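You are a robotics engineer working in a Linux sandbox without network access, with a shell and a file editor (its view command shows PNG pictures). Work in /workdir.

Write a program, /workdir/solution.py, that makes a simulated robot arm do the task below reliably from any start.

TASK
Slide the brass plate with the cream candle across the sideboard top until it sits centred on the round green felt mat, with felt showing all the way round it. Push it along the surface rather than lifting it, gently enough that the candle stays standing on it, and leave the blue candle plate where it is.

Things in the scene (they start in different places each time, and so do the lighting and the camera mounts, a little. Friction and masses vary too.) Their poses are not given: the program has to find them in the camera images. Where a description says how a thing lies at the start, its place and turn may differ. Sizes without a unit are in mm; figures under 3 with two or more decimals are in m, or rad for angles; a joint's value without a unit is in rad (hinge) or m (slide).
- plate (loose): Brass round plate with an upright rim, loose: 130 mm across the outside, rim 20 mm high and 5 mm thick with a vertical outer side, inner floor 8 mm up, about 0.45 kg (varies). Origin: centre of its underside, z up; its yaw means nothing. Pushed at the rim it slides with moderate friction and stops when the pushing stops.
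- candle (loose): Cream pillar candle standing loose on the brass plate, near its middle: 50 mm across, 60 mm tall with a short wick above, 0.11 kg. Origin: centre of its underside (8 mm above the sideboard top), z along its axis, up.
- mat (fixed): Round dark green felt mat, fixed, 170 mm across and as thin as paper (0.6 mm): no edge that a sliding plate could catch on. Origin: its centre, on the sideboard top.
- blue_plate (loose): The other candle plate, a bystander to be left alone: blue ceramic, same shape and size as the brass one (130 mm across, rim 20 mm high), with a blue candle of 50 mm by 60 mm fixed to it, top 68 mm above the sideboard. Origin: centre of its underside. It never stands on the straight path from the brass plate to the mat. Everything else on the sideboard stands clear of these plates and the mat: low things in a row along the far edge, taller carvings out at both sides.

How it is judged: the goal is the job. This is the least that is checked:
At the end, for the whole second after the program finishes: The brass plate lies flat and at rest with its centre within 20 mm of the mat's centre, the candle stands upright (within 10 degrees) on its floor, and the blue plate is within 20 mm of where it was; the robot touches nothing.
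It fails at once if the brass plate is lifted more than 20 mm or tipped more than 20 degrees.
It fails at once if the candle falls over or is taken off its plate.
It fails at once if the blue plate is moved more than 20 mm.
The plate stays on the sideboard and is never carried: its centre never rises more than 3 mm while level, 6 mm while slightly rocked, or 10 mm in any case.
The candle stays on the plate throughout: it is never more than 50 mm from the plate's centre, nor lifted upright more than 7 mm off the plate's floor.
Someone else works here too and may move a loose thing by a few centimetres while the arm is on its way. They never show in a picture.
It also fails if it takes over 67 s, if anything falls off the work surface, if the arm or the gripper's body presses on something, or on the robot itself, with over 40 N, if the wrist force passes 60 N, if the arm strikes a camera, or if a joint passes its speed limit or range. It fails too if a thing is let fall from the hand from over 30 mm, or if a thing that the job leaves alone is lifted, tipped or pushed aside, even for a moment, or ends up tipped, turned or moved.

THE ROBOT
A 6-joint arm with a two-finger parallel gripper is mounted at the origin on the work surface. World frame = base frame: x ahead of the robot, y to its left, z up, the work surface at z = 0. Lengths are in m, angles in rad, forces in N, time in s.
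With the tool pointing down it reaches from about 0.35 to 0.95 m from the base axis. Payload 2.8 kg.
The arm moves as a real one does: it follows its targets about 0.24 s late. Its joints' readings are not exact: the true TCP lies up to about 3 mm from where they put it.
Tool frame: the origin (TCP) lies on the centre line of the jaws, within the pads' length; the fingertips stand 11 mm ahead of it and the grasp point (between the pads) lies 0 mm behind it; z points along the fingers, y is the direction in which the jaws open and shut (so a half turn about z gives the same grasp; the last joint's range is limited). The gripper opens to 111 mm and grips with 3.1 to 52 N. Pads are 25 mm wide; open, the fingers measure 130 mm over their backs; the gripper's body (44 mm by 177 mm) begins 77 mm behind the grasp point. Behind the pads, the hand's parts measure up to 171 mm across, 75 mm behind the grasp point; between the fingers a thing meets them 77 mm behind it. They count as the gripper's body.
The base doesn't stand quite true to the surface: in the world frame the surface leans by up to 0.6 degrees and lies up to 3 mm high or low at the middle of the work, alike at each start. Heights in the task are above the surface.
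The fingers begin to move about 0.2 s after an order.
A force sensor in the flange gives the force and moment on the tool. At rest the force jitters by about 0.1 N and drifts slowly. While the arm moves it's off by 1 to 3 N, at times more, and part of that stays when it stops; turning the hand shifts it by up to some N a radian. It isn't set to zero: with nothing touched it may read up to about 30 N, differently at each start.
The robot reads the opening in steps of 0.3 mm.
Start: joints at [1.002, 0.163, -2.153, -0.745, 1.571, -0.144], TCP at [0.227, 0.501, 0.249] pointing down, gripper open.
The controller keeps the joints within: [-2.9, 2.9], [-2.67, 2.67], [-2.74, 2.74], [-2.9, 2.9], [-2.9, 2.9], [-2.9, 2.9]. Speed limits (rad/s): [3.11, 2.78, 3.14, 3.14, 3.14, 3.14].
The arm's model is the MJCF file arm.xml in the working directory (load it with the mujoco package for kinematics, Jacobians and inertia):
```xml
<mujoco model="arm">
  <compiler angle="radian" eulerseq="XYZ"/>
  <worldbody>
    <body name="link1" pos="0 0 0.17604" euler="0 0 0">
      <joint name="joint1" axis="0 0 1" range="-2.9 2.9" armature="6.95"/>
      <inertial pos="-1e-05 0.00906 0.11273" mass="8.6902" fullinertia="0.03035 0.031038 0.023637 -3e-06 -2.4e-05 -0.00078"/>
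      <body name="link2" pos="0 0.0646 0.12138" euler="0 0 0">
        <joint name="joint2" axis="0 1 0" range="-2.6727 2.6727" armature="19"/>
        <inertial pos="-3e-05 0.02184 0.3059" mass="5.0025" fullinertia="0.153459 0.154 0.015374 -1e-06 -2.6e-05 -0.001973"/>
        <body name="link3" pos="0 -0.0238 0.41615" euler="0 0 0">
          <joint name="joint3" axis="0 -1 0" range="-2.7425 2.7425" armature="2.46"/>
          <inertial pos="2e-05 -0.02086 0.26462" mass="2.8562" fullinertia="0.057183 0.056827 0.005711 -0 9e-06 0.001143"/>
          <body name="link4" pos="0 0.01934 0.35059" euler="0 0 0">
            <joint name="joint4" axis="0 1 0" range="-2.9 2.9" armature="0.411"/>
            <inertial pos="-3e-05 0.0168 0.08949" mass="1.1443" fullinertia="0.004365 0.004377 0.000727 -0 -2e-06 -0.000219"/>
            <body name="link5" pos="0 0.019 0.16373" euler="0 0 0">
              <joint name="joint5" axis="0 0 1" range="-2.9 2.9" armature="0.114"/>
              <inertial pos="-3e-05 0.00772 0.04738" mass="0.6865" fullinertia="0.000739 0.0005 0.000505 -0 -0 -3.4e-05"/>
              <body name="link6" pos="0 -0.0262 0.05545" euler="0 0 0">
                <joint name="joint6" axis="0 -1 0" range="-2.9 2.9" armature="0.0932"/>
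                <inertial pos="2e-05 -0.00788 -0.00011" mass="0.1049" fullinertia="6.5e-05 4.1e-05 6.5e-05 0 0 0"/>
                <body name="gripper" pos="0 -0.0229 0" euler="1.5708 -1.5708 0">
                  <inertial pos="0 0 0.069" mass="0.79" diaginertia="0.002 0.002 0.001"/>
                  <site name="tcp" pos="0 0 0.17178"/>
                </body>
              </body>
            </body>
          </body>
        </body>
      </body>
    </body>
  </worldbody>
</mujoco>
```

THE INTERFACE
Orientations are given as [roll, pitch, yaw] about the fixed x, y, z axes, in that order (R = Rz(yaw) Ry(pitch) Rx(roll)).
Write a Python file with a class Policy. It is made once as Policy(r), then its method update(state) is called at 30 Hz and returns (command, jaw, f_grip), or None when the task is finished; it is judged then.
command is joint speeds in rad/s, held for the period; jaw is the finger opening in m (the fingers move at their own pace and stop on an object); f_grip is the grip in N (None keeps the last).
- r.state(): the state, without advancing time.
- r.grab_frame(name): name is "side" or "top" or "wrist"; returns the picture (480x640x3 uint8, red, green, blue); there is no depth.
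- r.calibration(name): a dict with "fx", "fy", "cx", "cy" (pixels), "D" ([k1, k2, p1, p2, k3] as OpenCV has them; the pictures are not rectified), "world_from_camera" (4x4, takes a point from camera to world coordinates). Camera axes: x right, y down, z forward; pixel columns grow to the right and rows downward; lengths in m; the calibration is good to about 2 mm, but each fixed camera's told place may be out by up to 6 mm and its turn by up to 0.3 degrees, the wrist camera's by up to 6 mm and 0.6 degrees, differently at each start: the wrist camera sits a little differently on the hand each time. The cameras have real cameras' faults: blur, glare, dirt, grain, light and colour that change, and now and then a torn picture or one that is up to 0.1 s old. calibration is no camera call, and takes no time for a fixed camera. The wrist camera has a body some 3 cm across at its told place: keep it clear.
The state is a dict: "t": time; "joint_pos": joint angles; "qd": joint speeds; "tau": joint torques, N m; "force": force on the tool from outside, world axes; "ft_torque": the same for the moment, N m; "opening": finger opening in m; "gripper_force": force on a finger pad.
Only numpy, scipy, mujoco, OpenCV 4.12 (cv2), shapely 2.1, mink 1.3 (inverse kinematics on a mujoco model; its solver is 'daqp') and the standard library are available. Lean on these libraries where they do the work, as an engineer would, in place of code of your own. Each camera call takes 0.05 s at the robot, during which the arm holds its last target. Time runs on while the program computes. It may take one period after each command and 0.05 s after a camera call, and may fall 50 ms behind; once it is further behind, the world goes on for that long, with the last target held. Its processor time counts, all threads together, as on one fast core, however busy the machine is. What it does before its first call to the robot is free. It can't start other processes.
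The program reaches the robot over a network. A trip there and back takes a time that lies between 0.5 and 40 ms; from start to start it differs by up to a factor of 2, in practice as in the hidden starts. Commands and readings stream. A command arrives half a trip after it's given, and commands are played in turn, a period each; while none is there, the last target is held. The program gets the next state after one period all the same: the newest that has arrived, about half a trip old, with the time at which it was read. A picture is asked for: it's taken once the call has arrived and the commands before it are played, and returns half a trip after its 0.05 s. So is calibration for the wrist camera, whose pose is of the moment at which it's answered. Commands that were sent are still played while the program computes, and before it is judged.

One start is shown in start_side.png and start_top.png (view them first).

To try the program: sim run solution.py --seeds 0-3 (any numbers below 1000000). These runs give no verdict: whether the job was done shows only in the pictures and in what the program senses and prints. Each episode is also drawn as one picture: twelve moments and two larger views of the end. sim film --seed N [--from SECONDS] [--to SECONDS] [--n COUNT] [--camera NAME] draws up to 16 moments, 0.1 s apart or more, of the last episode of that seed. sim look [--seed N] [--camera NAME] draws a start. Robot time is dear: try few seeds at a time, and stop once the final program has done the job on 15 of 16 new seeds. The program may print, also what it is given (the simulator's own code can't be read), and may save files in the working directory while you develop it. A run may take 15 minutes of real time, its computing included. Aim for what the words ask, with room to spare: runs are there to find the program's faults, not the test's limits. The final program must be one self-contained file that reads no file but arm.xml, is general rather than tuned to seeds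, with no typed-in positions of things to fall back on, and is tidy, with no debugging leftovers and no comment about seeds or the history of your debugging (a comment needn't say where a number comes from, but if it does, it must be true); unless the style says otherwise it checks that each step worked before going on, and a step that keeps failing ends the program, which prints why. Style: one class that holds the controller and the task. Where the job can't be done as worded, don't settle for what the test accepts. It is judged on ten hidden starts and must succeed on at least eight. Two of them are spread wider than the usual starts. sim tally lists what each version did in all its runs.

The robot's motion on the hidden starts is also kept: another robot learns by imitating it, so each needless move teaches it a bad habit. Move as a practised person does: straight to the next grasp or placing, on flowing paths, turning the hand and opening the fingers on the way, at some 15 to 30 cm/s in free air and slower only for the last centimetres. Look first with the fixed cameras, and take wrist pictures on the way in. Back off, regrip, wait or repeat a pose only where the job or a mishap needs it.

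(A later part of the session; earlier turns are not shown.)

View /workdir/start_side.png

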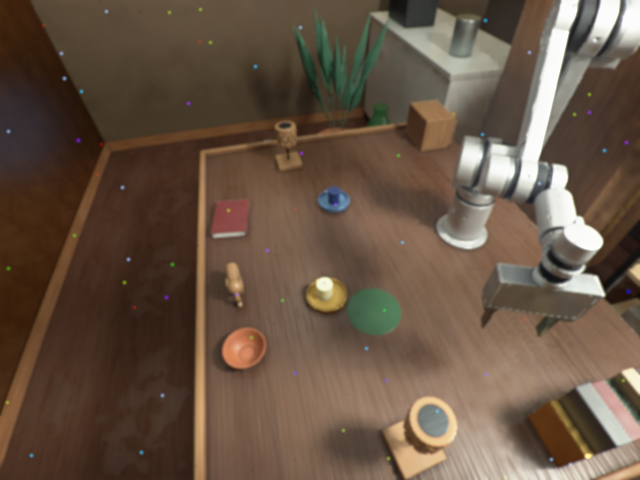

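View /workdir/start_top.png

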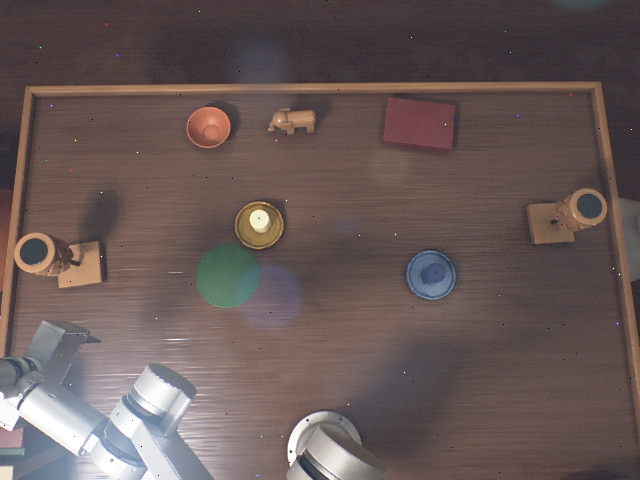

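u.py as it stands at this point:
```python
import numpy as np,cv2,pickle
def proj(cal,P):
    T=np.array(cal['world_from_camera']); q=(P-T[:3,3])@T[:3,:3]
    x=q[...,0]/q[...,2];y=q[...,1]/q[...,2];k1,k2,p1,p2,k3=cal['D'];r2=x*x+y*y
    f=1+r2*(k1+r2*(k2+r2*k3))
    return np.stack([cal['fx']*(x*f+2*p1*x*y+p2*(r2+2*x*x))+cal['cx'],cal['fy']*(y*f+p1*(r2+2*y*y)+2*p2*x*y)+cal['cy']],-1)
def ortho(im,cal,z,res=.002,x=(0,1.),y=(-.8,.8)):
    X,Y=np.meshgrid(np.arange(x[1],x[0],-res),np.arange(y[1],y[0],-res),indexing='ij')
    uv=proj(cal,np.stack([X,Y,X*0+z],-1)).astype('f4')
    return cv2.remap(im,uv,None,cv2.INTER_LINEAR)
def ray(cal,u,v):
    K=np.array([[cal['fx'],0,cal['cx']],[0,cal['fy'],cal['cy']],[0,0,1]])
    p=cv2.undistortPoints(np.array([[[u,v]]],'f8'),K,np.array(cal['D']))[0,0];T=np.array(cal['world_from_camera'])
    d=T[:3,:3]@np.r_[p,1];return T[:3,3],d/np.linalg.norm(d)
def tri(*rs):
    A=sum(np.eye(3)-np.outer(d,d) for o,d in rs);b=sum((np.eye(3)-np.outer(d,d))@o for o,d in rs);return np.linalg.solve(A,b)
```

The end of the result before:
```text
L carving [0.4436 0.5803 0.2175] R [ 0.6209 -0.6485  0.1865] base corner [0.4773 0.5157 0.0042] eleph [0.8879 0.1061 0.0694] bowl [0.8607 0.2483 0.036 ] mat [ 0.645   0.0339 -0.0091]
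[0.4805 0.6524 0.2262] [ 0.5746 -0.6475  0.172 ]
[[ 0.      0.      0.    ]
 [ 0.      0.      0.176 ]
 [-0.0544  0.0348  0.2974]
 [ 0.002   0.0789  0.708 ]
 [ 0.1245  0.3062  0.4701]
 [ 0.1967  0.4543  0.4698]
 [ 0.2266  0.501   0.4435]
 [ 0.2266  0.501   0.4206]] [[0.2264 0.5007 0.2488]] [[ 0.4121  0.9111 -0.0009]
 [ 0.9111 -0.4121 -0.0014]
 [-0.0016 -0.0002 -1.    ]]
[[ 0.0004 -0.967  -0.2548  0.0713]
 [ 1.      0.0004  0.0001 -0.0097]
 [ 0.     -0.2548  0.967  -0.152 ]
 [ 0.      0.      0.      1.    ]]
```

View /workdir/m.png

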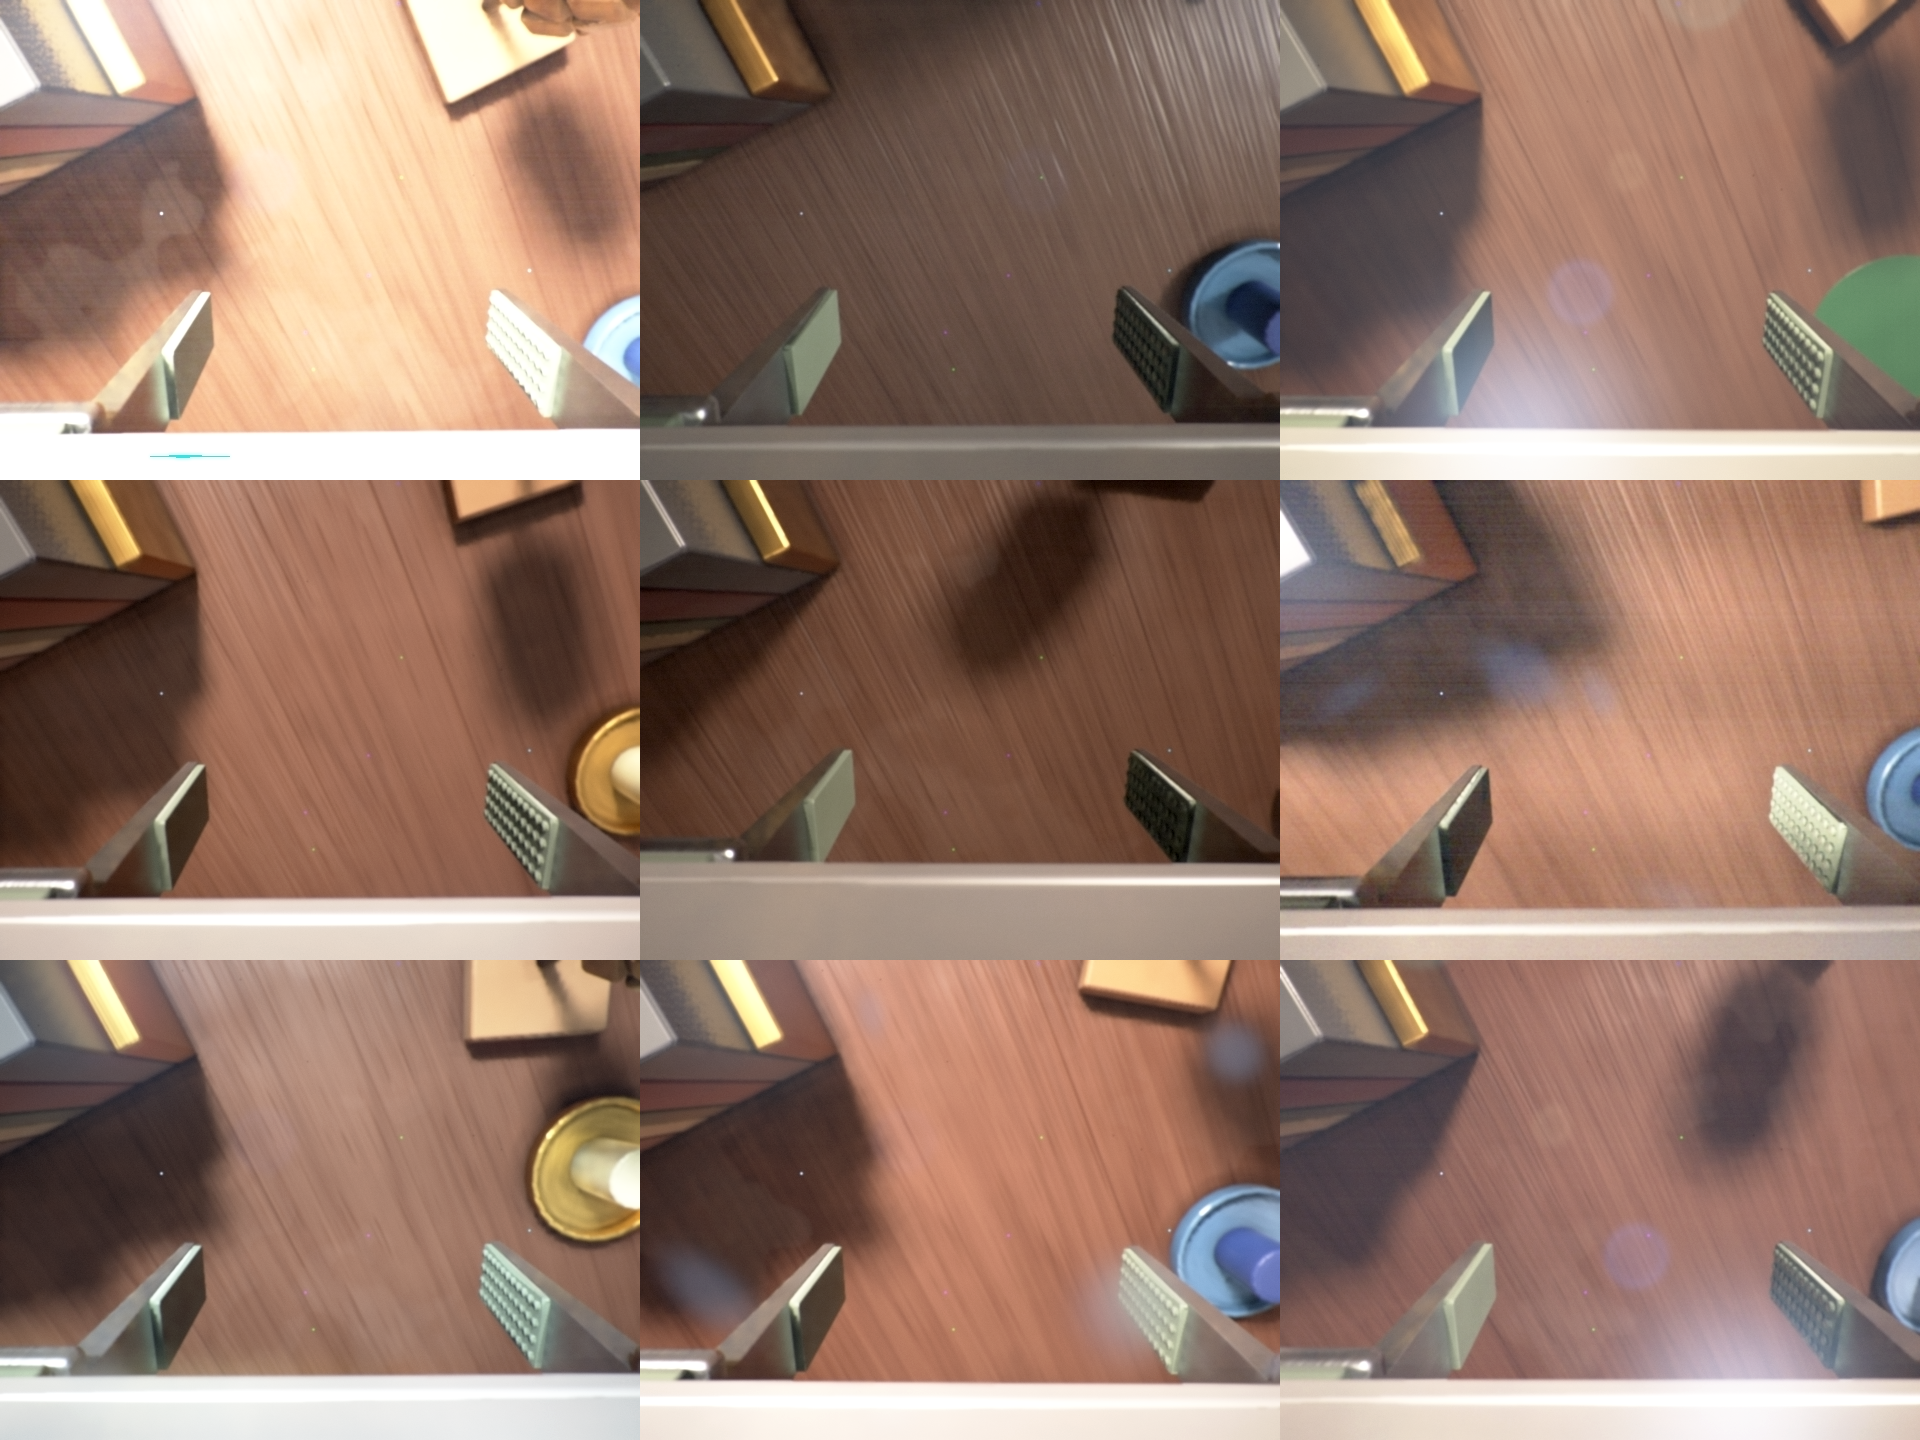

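```bash
cd /workdir; (for s in $(seq 61 220); do p=$(sim look --seed $s --camera top | cut -d' ' -f2); mv $p looks/top$s.png; done) 
cat > calfit.py <<'E'
# approximate top-camera pose of "look" pictures from the sideboard's rail and the base, for offline statistics only
from u import *
from scipy.optimize import minimize
from scipy.spatial.transform import Rotation as Ro
import glob,re
cals=[pickle.load(open(f,'rb')) for f in sorted(glob.glob('data/s*.pkl'))]
def feat(im,s):
    g=np.log(cv2.GaussianBlur(im[...,0].astype('f4'),(0,0),1.2)+20)
    return cv2.GaussianBlur(np.clip(cv2.morphologyEx(g,cv2.MORPH_TOPHAT,np.ones((19,19))),0,.4),(0,0),s)
M=np.mean([ortho(feat(d['top'][0],1),d['top_cal'],.02,x=(-.1,1.1),y=(-.9,.9)) for d in cals],0)
xr=1.1-.002*M[:,200:700].mean(1)[:120].argmax(); c=M[100:250].mean(0); yl=.9-.002*c[:100].argmax(); yr=.9-.002*(800+c[800:].argmax())
print(xr,yl,yr)
P=np.array([(xr,y,.02) for y in np.linspace(yr,yl,80)]+[(x,y,.02) for y in(yl,yr) for x in np.linspace(.35,xr,40)])
T0=np.mean([d['top_cal']['world_from_camera'] for d in cals],0);R0=Ro.from_matrix(T0[:3,:3])
print(np.std([d['top_cal']['world_from_camera'][:3,3] for d in cals],0))
def mk(p):
    T=np.eye(4);T[:3,:3]=(Ro.from_rotvec(p[:3])*R0).as_matrix();T[:3,3]=T0[:3,3]+p[3:];return dict(cals[0]['top_cal'],world_from_camera=T)
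def fit(im):
    best=None;F=[feat(im,s) for s in(10,4,1.5)]
    def cost(p,f):
        uv=proj(mk(p),P).astype('f4')[None];return -cv2.remap(f,uv,None,cv2.INTER_LINEAR).mean()+2*(p[3:]**2).sum()
    for a in(-.08,0,.08):
        p=np.array([0,0,a,0,0,0.])
        for f,st in zip(F,(.03,.01,.004)): r=minimize(cost,p,args=(f,),method='Nelder-Mead',options=dict(initial_simplex=np.vstack([p,p+st*np.eye(6)]),maxfev=250));p=r.x
        if best is None or r.fun<best.fun:best=r
    return mk(best.x)
from multiprocessing import Pool
def job(f):
    im=cv2.imread(f)[...,::-1].copy();return int(re.findall(r'\d+',f)[0]),(im,fit(im))
cv2.setNumThreads(0)
with Pool(4) as p: out=dict(p.map(job,glob.glob('looks/top*.png')))
pickle.dump(out,open('data/looks.pkl','wb'))
E
time OMP_NUM_THREADS=1 python calfit.py
```

```text
0.9720000000000001 0.8160000000000001 -0.7979999999999999
[0.01196215 0.00956768 0.00937572]

real	0m6.205s
user	0m20.257s
sys	0m0.921s
```

```bash
cd /workdir; cat > vis.py <<'E'
import numpy as np,cv2
from u import proj
PLATE_R,RIM_H,MAT_R=.065,.02,.085
DISCS={
 'plate':dict(radius=PLATE_R,height=RIM_H,inner=.03,tints=[(0,1,-1),(-1,2,-1),(1.5,0,-1.5)],edge=(.2,.8,-1)),
 'mat':dict(radius=MAT_R,height=0,inner=0,tints=[(-1,1,0),(-1,2,-1),(0,3,-3)],edge=(-1,1,0)),
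 'blue':dict(radius=PLATE_R,height=RIM_H,inner=0,tints=[(-1,0,1),(0,-2,2)],edge=(-1,0,1))}
def view(im,cal):
    return dict(cal,image=cv2.medianBlur(im,3),mask=np.ones(im.shape[:2],np.uint8))
def sample(v,P):
    uv=proj(v,P).astype('f4')
    return np.log(cv2.remap(v['image'],uv,None,cv2.INTER_LINEAR).astype('f4')+25), cv2.remap(v['mask'],uv,None,cv2.INTER_NEAREST).astype('f4')
def score(v,name,xy,cell=.005):
    d=DISCS[name]
    c,ok=sample(v,np.dstack([xy,np.full(xy.shape[:2],d['height']/2)]))
    n=int((d['radius']+.025)/cell);g=np.arange(-n,n+1)*cell;r=np.hypot(*np.meshgrid(g,g))
    f=np.dstack([c*ok[...,None],ok]);m=[];seen=1
    for k in((r>=d['inner'])&(r<d['radius']-.003),(r>d['radius']+.003)&(r<d['radius']+.022)):
        s=cv2.filter2D(f,-1,(k/k.sum()).astype('f4'),borderType=cv2.BORDER_CONSTANT)
        m.append(s[...,:3]/np.maximum(s[...,3:],1e-3));seen=np.minimum(seen,s[...,3])
    return ((m[0]-m[1])@np.array(d['tints'],'f4').T).min(-1)*(seen>.3)
def fit(v,name,c,reach=.014):
    d=DISCS[name];a=np.linspace(0,2*np.pi,180,endpoint=False);n=np.c_[np.cos(a),np.sin(a)]
    off=np.arange(-reach-.005,reach+.005,.001);eye=v['world_from_camera'][:3,3]
    z=np.where(n@(eye[:2]-c)>d['radius'],0,d['height'])
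    P=np.dstack([c+n[:,None]*(d['radius']+off)[None,:,None],np.repeat(z[:,None],len(off),1)])
    col,ok=sample(v,P)
    f=(col@np.array(d['edge'],'f4')).reshape(60,3,-1).mean(1);ok=ok.reshape(60,-1).min(1)>0;n=n[1::3]
    k=np.array([[.3,.7,1,1,.7,0,-.7,-1,-1,-.7,-.3]],'f4')/3.7
    st=cv2.filter2D(f,-1,k)[:,5:-5];e=off[5:-5][st.argmax(1)];good=ok&(st.max(1)>.04)
    if good.sum()<10:return None
    A=np.c_[n,np.ones(60)][good];e=e[good]
    from scipy.optimize import least_squares
    x=least_squares(lambda x:A@x-e*1e3,np.zeros(3),jac=lambda x:A,loss='cauchy',f_scale=1.5).x/1e3
    return c+x[:2],x[2],int((abs(A@x-e)<.003).sum()),int(ok.sum())
X,Y=np.meshgrid(np.arange(.15,.95,.005),np.arange(-.65,.65,.005),indexing='ij');XY=np.dstack([X,Y])
def find(vs,name):
    s=sum(score(v,name,XY) for v in vs)/len(vs);i=np.unravel_index(s.argmax(),s.shape);c=XY[i]
    s2=s[np.linalg.norm(XY-c,axis=2)>.1].max()
    return c,s.max(),s2
E
cat > t1.py <<'E'
from vis import *
import pickle,glob,time
np.set_printoptions(precision=4,suppress=True)
for f in sorted(glob.glob('data/s*.pkl')):
    d=pickle.load(open(f,'rb'));vs=[view(d[c][0],d[c+'_cal']) for c in('top','side')]
    for n in DISCS:
        t=time.time();c,a,b=find(vs,n);t=time.time()-t
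        r=[fit(v,n,c) for v in vs]
        print(f,n,c,'%.2f %.2f %.0fms'%(a,b,t*1e3),*[((x[0]-c)*1e3).round(1).tolist()+[round(float(x[1])*1e3,1),x[2]] if x else None for x in r])
L=pickle.load(open('data/looks.pkl','rb'));R={}
for s,(im,cal) in sorted(L.items()):
    v=view(im,cal);R[s]={}
    for n in DISCS:
        c,a,b=find([v],n);x=fit(v,n,c);R[s][n]=x[0]
        if b>.6*a or x[2]<40 or a<.15:print(s,n,c,a,b,x)
pickle.dump(R,open('data/pos.pkl','wb'))
for n in DISCS: P=np.array([R[s][n] for s in R]);print(n,P.min(0),P.max(0),np.linalg.norm(P,axis=1).min())
print('blue gap',sorted((round(float(np.linalg.norm(r['plate']-r['blue'])),3),s) for s,r in R.items())[:8])
def seg(r):
    d=r['mat']-r['plate'];t=np.clip((r['blue']-r['plate'])@d/(d@d),0,1);return round(float(np.linalg.norm(r['plate']+t*d-r['blue'])),3)
print('path gap',sorted((seg(r),s) for s,r in R.items())[:20])
print('y',sorted((round(-abs(float(r['plate'][1])),3),s) for s,r in R.items())[:12])
print('x',sorted((round(-float(r['plate'][0]),3),s) for s,r in R.items())[:12])
print('r',sorted((round(float(np.linalg.norm(r['plate'])),3),s) for s,r in R.items())[:12])
print('len',sorted((round(float(np.linalg.norm(r['plate']-r['mat'])),3),s) for s,r in R.items())[::20])
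im=np.full((1000,1600,3),255,np.uint8);px=lambda p:(int(800-p[1]*1e3),int(1000-p[0]*1e3))
for r in R.values():
    cv2.line(im,px(r['plate']),px(r['mat']),(200,200,200));
for r in R.values():
    for n,c in(('plate',(0,140,255)),('mat',(0,160,0)),('blue',(255,0,0))):cv2.circle(im,px(r[n]),4,c,-1)
cv2.circle(im,(800,1000),400,(0,0,255))
cv2.imwrite('m.png',im)
E
python t1.py
```

View /workdir/m.png

```text
data/s0.pkl plate [0.605 0.03 ] 0.15 0.07 60ms [0.8, -1.1, 0.3, 59] [-8.4, -3.5, -0.5, 51]
data/s0.pkl mat [ 0.425 -0.25 ] 0.24 0.08 58ms [-0.6, -2.7, -0.2, 60] [-4.5, 2.7, -1.1, 60]
data/s0.pkl blue [0.455 0.225] 0.50 0.09 54ms [7.2, 4.9, -0.1, 59] [-2.8, 3.3, 1.6, 58]
data/s1.pkl plate [0.715 0.035] 0.21 0.10 55ms [0.4, 3.0, -1.7, 60] [1.5, -10.9, -1.4, 52]
data/s1.pkl mat [ 0.455 -0.285] 0.36 0.06 56ms [-1.7, 0.9, -0.9, 60] [3.0, -6.5, -1.1, 60]
data/s1.pkl blue [0.435 0.3  ] 0.47 0.14 55ms [-0.5, 8.1, -0.7, 59] [2.4, -5.4, 1.0, 58]
data/s11.pkl plate [0.585 0.045] 0.21 0.10 56ms [-3.6, 1.6, -0.7, 60] [5.3, -6.6, -2.3, 49]
data/s11.pkl mat [0.425 0.275] 0.20 0.06 49ms [-6.9, 4.8, -0.4, 58] [3.6, 1.1, 0.4, 60]
data/s11.pkl blue [ 0.39  -0.315] 0.32 0.09 48ms [-2.9, 19.0, -2.8, 24] [5.0, 16.3, -0.7, 32]
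data/s12.pkl plate [0.39 0.24] 0.26 0.06 58ms [-3.7, -0.2, -1.5, 54] [-3.6, -7.4, -1.1, 55]
data/s12.pkl mat [ 0.43 -0.29] 0.34 0.08 54ms [-3.2, 2.8, -0.7, 60] [1.5, 0.0, -0.5, 58]
data/s12.pkl blue [0.65  0.015] 0.59 0.10 52ms [0.5, 3.0, -0.8, 60] [3.0, 0.6, 0.2, 52]
data/s2.pkl plate [ 0.46 -0.19] 0.23 0.08 55ms [-1.6, -4.2, 0.3, 36] [0.3, 2.0, -1.7, 47]
data/s2.pkl mat [0.44 0.27] 0.23 0.07 51ms [-1.9, -3.6, 0.2, 60] [0.1, -0.1, 0.1, 60]
data/s2.pkl blue [ 0.64 -0.06] 0.70 0.13 48ms [-2.0, 2.6, -0.0, 59] [-0.0, 9.6, 1.0, 55]
data/s3.pkl plate [0.46 0.3 ] 0.27 0.05 53ms [2.0, -3.6, -2.5, 44] [-0.7, -0.3, -0.4, 58]
data/s3.pkl mat [0.625 0.025] 0.33 0.07 54ms [1.3, -0.8, -0.5, 60] [0.1, 2.0, -1.0, 60]
data/s3.pkl blue [ 0.465 -0.31 ] 0.59 0.13 52ms [0.0, -1.0, -0.0, 60] [-3.1, -0.7, 2.1, 46]
data/s5.pkl plate [0.46  0.265] 0.07 0.04 50ms [-12.5, 4.0, 8.0, 9] [-8.1, 3.3, -3.8, 10]
data/s5.pkl mat [ 0.62  -0.055] 0.29 0.11 50ms [-0.3, 0.8, -0.5, 60] [2.9, 3.8, -1.0, 58]
data/s5.pkl blue [ 0.435 -0.315] 0.45 0.14 50ms [-1.1, -0.1, -0.2, 60] [3.1, 0.9, 2.8, 51]
data/s6.pkl plate [ 0.525 -0.345] 0.28 0.09 54ms [1.5, 1.3, -2.3, 26] [0.5, 0.8, -4.4, 36]
data/s6.pkl mat [0.63  0.025] 0.29 0.09 57ms [-1.6, -4.8, -0.6, 59] [0.3, -0.1, -1.1, 60]
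data/s6.pkl blue [0.47  0.275] 0.67 0.10 49ms [-0.8, 1.2, -0.6, 59] [0.0, 4.2, 1.0, 49]
data/s7.pkl plate [0.45 0.4 ] 0.13 0.04 50ms [-2.3, -0.4, -4.0, 35] [-4.4, -6.5, 0.3, 56]
data/s7.pkl mat [0.645 0.035] 0.27 0.11 49ms [-1.2, -0.5, -0.4, 60] [1.2, 2.6, -1.1, 59]
data/s7.pkl blue [ 0.44  -0.285] 0.65 0.12 48ms [-2.4, -0.7, 0.2, 60] [0.3, 0.6, 2.3, 48]
data/s8.pkl plate [ 0.505 -0.14 ] 0.25 0.09 52ms [-1.8, -0.2, -1.0, 47] [-6.0, -6.8, -2.9, 51]
data/s8.pkl mat [ 0.635 -0.05 ] 0.26 0.07 54ms [-2.6, -0.4, -0.3, 60] [-6.8, -4.5, -0.8, 60]
data/s8.pkl blue [0.43  0.315] 0.59 0.14 58ms [2.2, 3.1, -0.0, 60] [-5.7, -4.4, 1.4, 58]
data/s9.pkl plate [ 0.715 -0.095] 0.12 0.10 51ms [4.6, -1.1, -2.4, 35] [-1.9, 3.3, -3.7, 42]
data/s9.pkl mat [ 0.455 -0.255] 0.29 0.11 51ms [2.3, -4.9, -0.3, 60] [3.0, 7.7, -1.9, 60]
data/s9.pkl blue [0.485 0.27 ] 0.48 0.10 49ms [0.7, -2.4, -0.5, 50] [-5.9, 0.6, 0.5, 57]
23 plate [0.37 0.36] 0.11117411 0.0940938 (array([0.37  , 0.3603]), np.float64(-0.013502214352497282), 13, 60)
31 plate [0.57 0.03] 0.3025198 0.09448433 (array([0.5657, 0.0265]), np.float64(-0.002595632241815247), 35, 60)
34 blue [ 0.43  -0.315] 0.5974703 0.36408138 (array([ 0.4288, -0.3147]), np.float64(-0.0008410305775493597), 60, 60)
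37 mat [ 0.46 -0.3 ] 0.12654161 0.069952965 (array([ 0.4563, -0.2977]), np.float64(-0.0003468055584700218), 60, 60)
50 plate [0.485 0.4  ] 0.32435894 0.08501673 (array([0.4803, 0.3969]), np.float64(-0.0035138251657712075), 39, 60)
54 plate [0.325 0.35 ] 0.29355145 0.055307865 (array([0.3247, 0.3385]), np.float64(-0.002366178192614398), 37, 60)
56 plate [ 0.38 -0.2 ] 0.15625978 0.10095739 (array([ 0.3752, -0.2002]), np.float64(-0.001192590091292556), 51, 60)
65 plate [0.415 0.375] 0.34630919 0.1581304 (array([0.4177, 0.3714]), np.float64(-0.002015066719848502), 33, 60)
72 plate [ 0.425 -0.27 ] 0.14574432 0.057409286 (array([ 0.4236, -0.2717]), np.float64(-0.0010891995614914806), 59, 60)
76 blue [0.445 0.34 ] 0.24548054 0.11019325 (array([0.4461, 0.343 ]), np.float64(0.00041244735399189984), 38, 60)
86 plate [ 0.945 -0.255] 0.10825586 0.094023705 (array([ 0.9511, -0.249 ]), np.float64(0.0018764210176673197), 21, 60)
86 mat [0.425 0.385] 0.20371628 0.18223715 (array([0.4254, 0.3873]), np.float64(0.0004692589110262287), 17, 60)
87 plate [0.62  0.035] 0.29061556 0.16855621 (array([0.621 , 0.0307]), np.float64(-0.0027103184272226385), 32, 60)
89 blue [ 0.455 -0.28 ] 0.29737854 0.1879654 (array([ 0.4562, -0.2803]), np.float64(-0.0007553024123150002), 55, 60)
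97 mat [0.455 0.275] 0.13274002 0.045814514 (array([0.4526, 0.2737]), np.float64(-0.0003485812297466191), 60, 60)
100 plate [0.57 0.26] 0.37526703 0.13506031 (array([0.5693, 0.2531]), np.float64(-0.0035451903039918787), 39, 60)
105 plate [0.485 0.42 ] 0.1288054 0.10762262 (array([0.4799, 0.4131]), np.float64(-0.005992045055037194), 40, 60)
106 mat [0.465 0.25 ] 0.12681913 0.062360287 (array([0.462, 0.25 ]), np.float64(-0.0007671312288108938), 60, 60)
112 plate [0.605 0.09 ] 0.28124285 0.13096476 (array([0.6025, 0.0895]), np.float64(-0.00031875371232878625), 35, 60)
114 plate [0.525 0.14 ] 0.3572731 0.06473112 (array([0.5233, 0.1398]), np.float64(-0.00018420747898037338), 35, 60)
120 plate [ 0.49 -0.26] 0.31500387 0.07212734 (array([ 0.4873, -0.2608]), np.float64(0.0005905719778774777), 38, 60)
124 plate [0.545 0.375] 0.18048239 0.15656042 (array([0.5424, 0.3759]), np.float64(-0.0007788085127092923), 47, 60)
151 mat [0.44 0.27] 0.14065933 0.049540997 (array([0.4448, 0.2695]), np.float64(-5.476505723672252e-05), 60, 60)
151 blue [ 0.45  -0.315] 0.24898815 0.15771675 (array([ 0.4471, -0.3163]), np.float64(-0.001319748867109079), 55, 60)
155 plate [0.705 0.005] 0.36383963 0.1053381 (array([0.6999, 0.0011]), np.float64(9.839403834127595e-05), 35, 60)
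160 plate [ 0.685 -0.1  ] 0.37327433 0.13724613 (array([ 0.6826, -0.1021]), np.float64(-0.0004809688755942166), 20, 60)
167 plate [0.495 0.405] 0.2562089 0.07862997 (array([0.4924, 0.3906]), np.float64(-0.0017752126034802102), 38, 60)
172 plate [0.31  0.315] 0.14205265 0.06598139 (array([0.3115, 0.3025]), np.float64(-0.0027521476769457906), 33, 60)
173 plate [0.57  0.105] 0.25400376 0.065999985 (array([0.5638, 0.1013]), np.float64(-0.0014932521321590455), 36, 60)
175 plate [ 0.61  -0.135] 0.32581186 0.1369586 (array([ 0.6056, -0.1376]), np.float64(-0.002123600089524172), 36, 60)
177 plate [0.65  0.065] 0.10303354 0.039521694 (array([0.661 , 0.0725]), np.float64(-0.0017240492515279346), 58, 60)
177 blue [ 0.465 -0.245] 0.25659084 0.16324139 (array([ 0.4631, -0.2466]), np.float64(-0.0010781419946833384), 58, 60)
184 plate [0.59  0.065] 0.28920174 0.1335783 (array([0.5816, 0.0617]), np.float64(-0.003516056668309761), 29, 60)
184 mat [ 0.465 -0.29 ] 0.21337652 0.12917566 (array([ 0.4661, -0.289 ]), np.float64(-0.005243538054418096), 12, 60)
187 mat [0.44  0.275] 0.103131294 0.05475664 (array([0.4361, 0.27  ]), np.float64(-7.291285798591704e-05), 60, 60)
194 blue [ 0.46 -0.29] 0.2736025 0.17101526 (array([ 0.4617, -0.2904]), np.float64(-0.000814519365010171), 60, 60)
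199 plate [0.67  0.055] 0.26380134 0.0813756 (array([0.6634, 0.0536]), np.float64(-0.004003968908856775), 34, 60)
202 plate [ 0.53 -0.15] 0.35237694 0.10036802 (array([ 0.5296, -0.1502]), np.float64(-0.0019734357864765813), 32, 60)
202 mat [ 0.45  -0.295] 0.13402319 0.089708805 (array([ 0.4525, -0.2907]), np.float64(-0.000614688222020695), 59, 60)
204 plate [0.665 0.13 ] 0.2359066 0.069307566 (array([0.661 , 0.1272]), np.float64(-0.004000415072375909), 39, 60)
213 plate [0.425 0.38 ] 0.19074225 0.12219286 (array([0.4174, 0.3683]), np.float64(-0.0016358021373858275), 42, 60)
plate [ 0.302  -0.4125] [0.9511 0.4139] 0.3789648129940037
mat [ 0.3526 -0.3135] [0.6545 0.3873] 0.4451267288918173
blue [ 0.3451 -0.3295] [0.6882 0.3465] 0.43533081153795905
blue gap [(0.16, 164), (0.162, 114), (0.162, 122), (0.188, 44), (0.188, 220), (0.194, 14), (0.194, 45), (0.208, 24)]
path gap [(0.073, 122), (0.091, 63), (0.095, 164), (0.101, 121), (0.103, 60), (0.106, 86), (0.119, 197), (0.127, 42), (0.132, 181), (0.133, 37), (0.141, 44), (0.143, 206), (0.145, 189), (0.149, 72), (0.149, 162), (0.154, 70), (0.157, 114), (0.158, 83), (0.161, 158), (0.162, 49)]
y [(-0.414, 161), (-0.413, 105), (-0.412, 92), (-0.408, 196), (-0.404, 134), (-0.402, 108), (-0.401, 19), (-0.401, 216), (-0.397, 50), (-0.392, 207), (-0.391, 167), (-0.39, 156)]
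x [(-0.951, 86), (-0.716, 151), (-0.713, 62), (-0.713, 109), (-0.712, 148), (-0.71, 208), (-0.706, 55), (-0.701, 84), (-0.7, 155), (-0.699, 51), (-0.698, 32), (-0.698, 132)]
r [(0.379, 195), (0.397, 102), (0.397, 133), (0.425, 56), (0.43, 41), (0.433, 159), (0.434, 172), (0.435, 18), (0.436, 80), (0.443, 176), (0.448, 139), (0.451, 58)]
len [(0.16, 17), (0.251, 141), (0.291, 21), (0.335, 102), (0.374, 55), (0.412, 130), (0.44, 83), (0.474, 74), (0.513, 60), (0.601, 172), (0.669, 209)]
```

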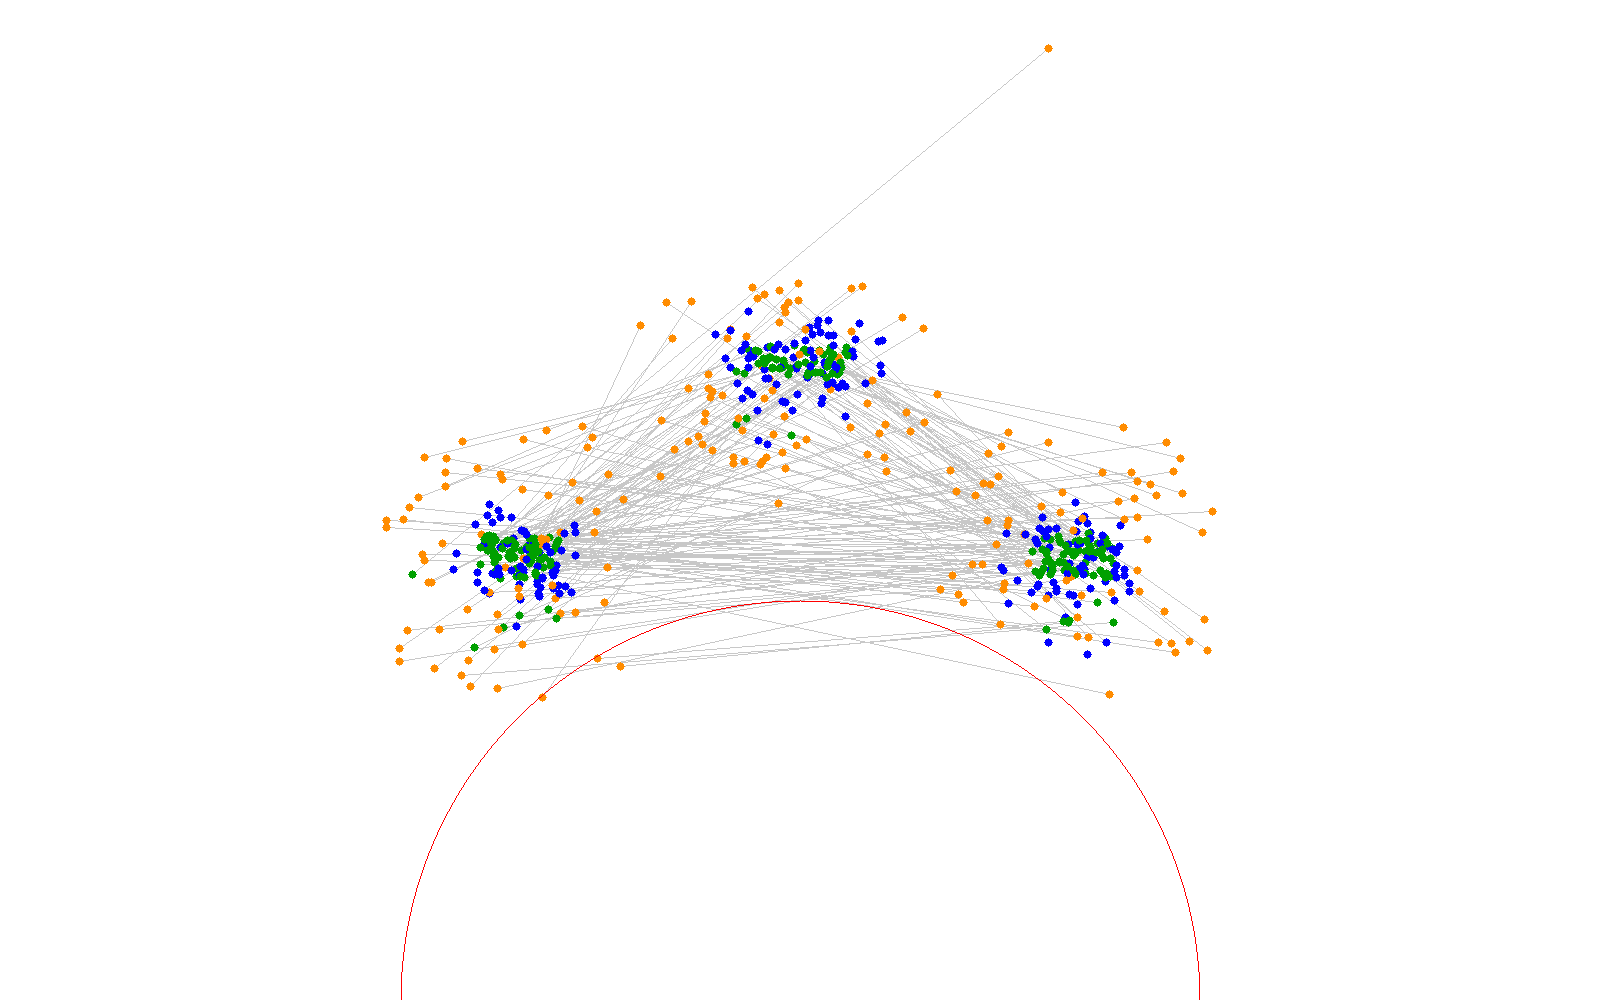

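```bash
cd /workdir; cat > t2.py <<'E'
from vis import *
from u import ortho
import pickle
L=pickle.load(open('data/looks.pkl','rb'));R=pickle.load(open('data/pos.pkl','rb'))
T=[]
for s in (161,105,92,196,134,108,19,216,50,207,167,156,35,124,151,62,109,148,55,122,164,114,63,121,23,160,184,177,172,213):
    im,cal=L[s];c=R[s]['plate']
    o=ortho(im,cal,0.01,.002,(c[0]-.3,c[0]+.3),(c[1]-.32,c[1]+.32))[:300,:320].copy()
    d=R[s]['mat']-c;d/=np.linalg.norm(d);n=np.array([-d[1],d[0]])
    px=lambda p:(int(160-p[1]*500),int(150-p[0]*500))
    for (x0,x1,y0,y1) in((-.097,-.053,-.088,.088),(-.0875,-.0625,.045,.055),(-.0875,-.0625,-.055,-.045)):
        cv2.polylines(o,[np.array([px(d*a+n*b) for a,b in((x0,y0),(x1,y0),(x1,y1),(x0,y1))])],True,(0,255,255))
    cv2.putText(o,str(s),(5,20),0,.7,(0,255,255),2);T.append(o)
cv2.imwrite('m.png',np.vstack([np.hstack(T[i:i+6]) for i in range(0,30,6)])[...,::-1])
d=pickle.load(open('data/s5.pkl','rb'))
cv2.imwrite('m0.png',np.vstack([np.hstack([d['top'][0],d['side'][0]]),np.hstack([L[86][0],L[184][0]])])[...,::-1])
E
python t2.py
```

View /workdir/m.png

View /workdir/m0.png

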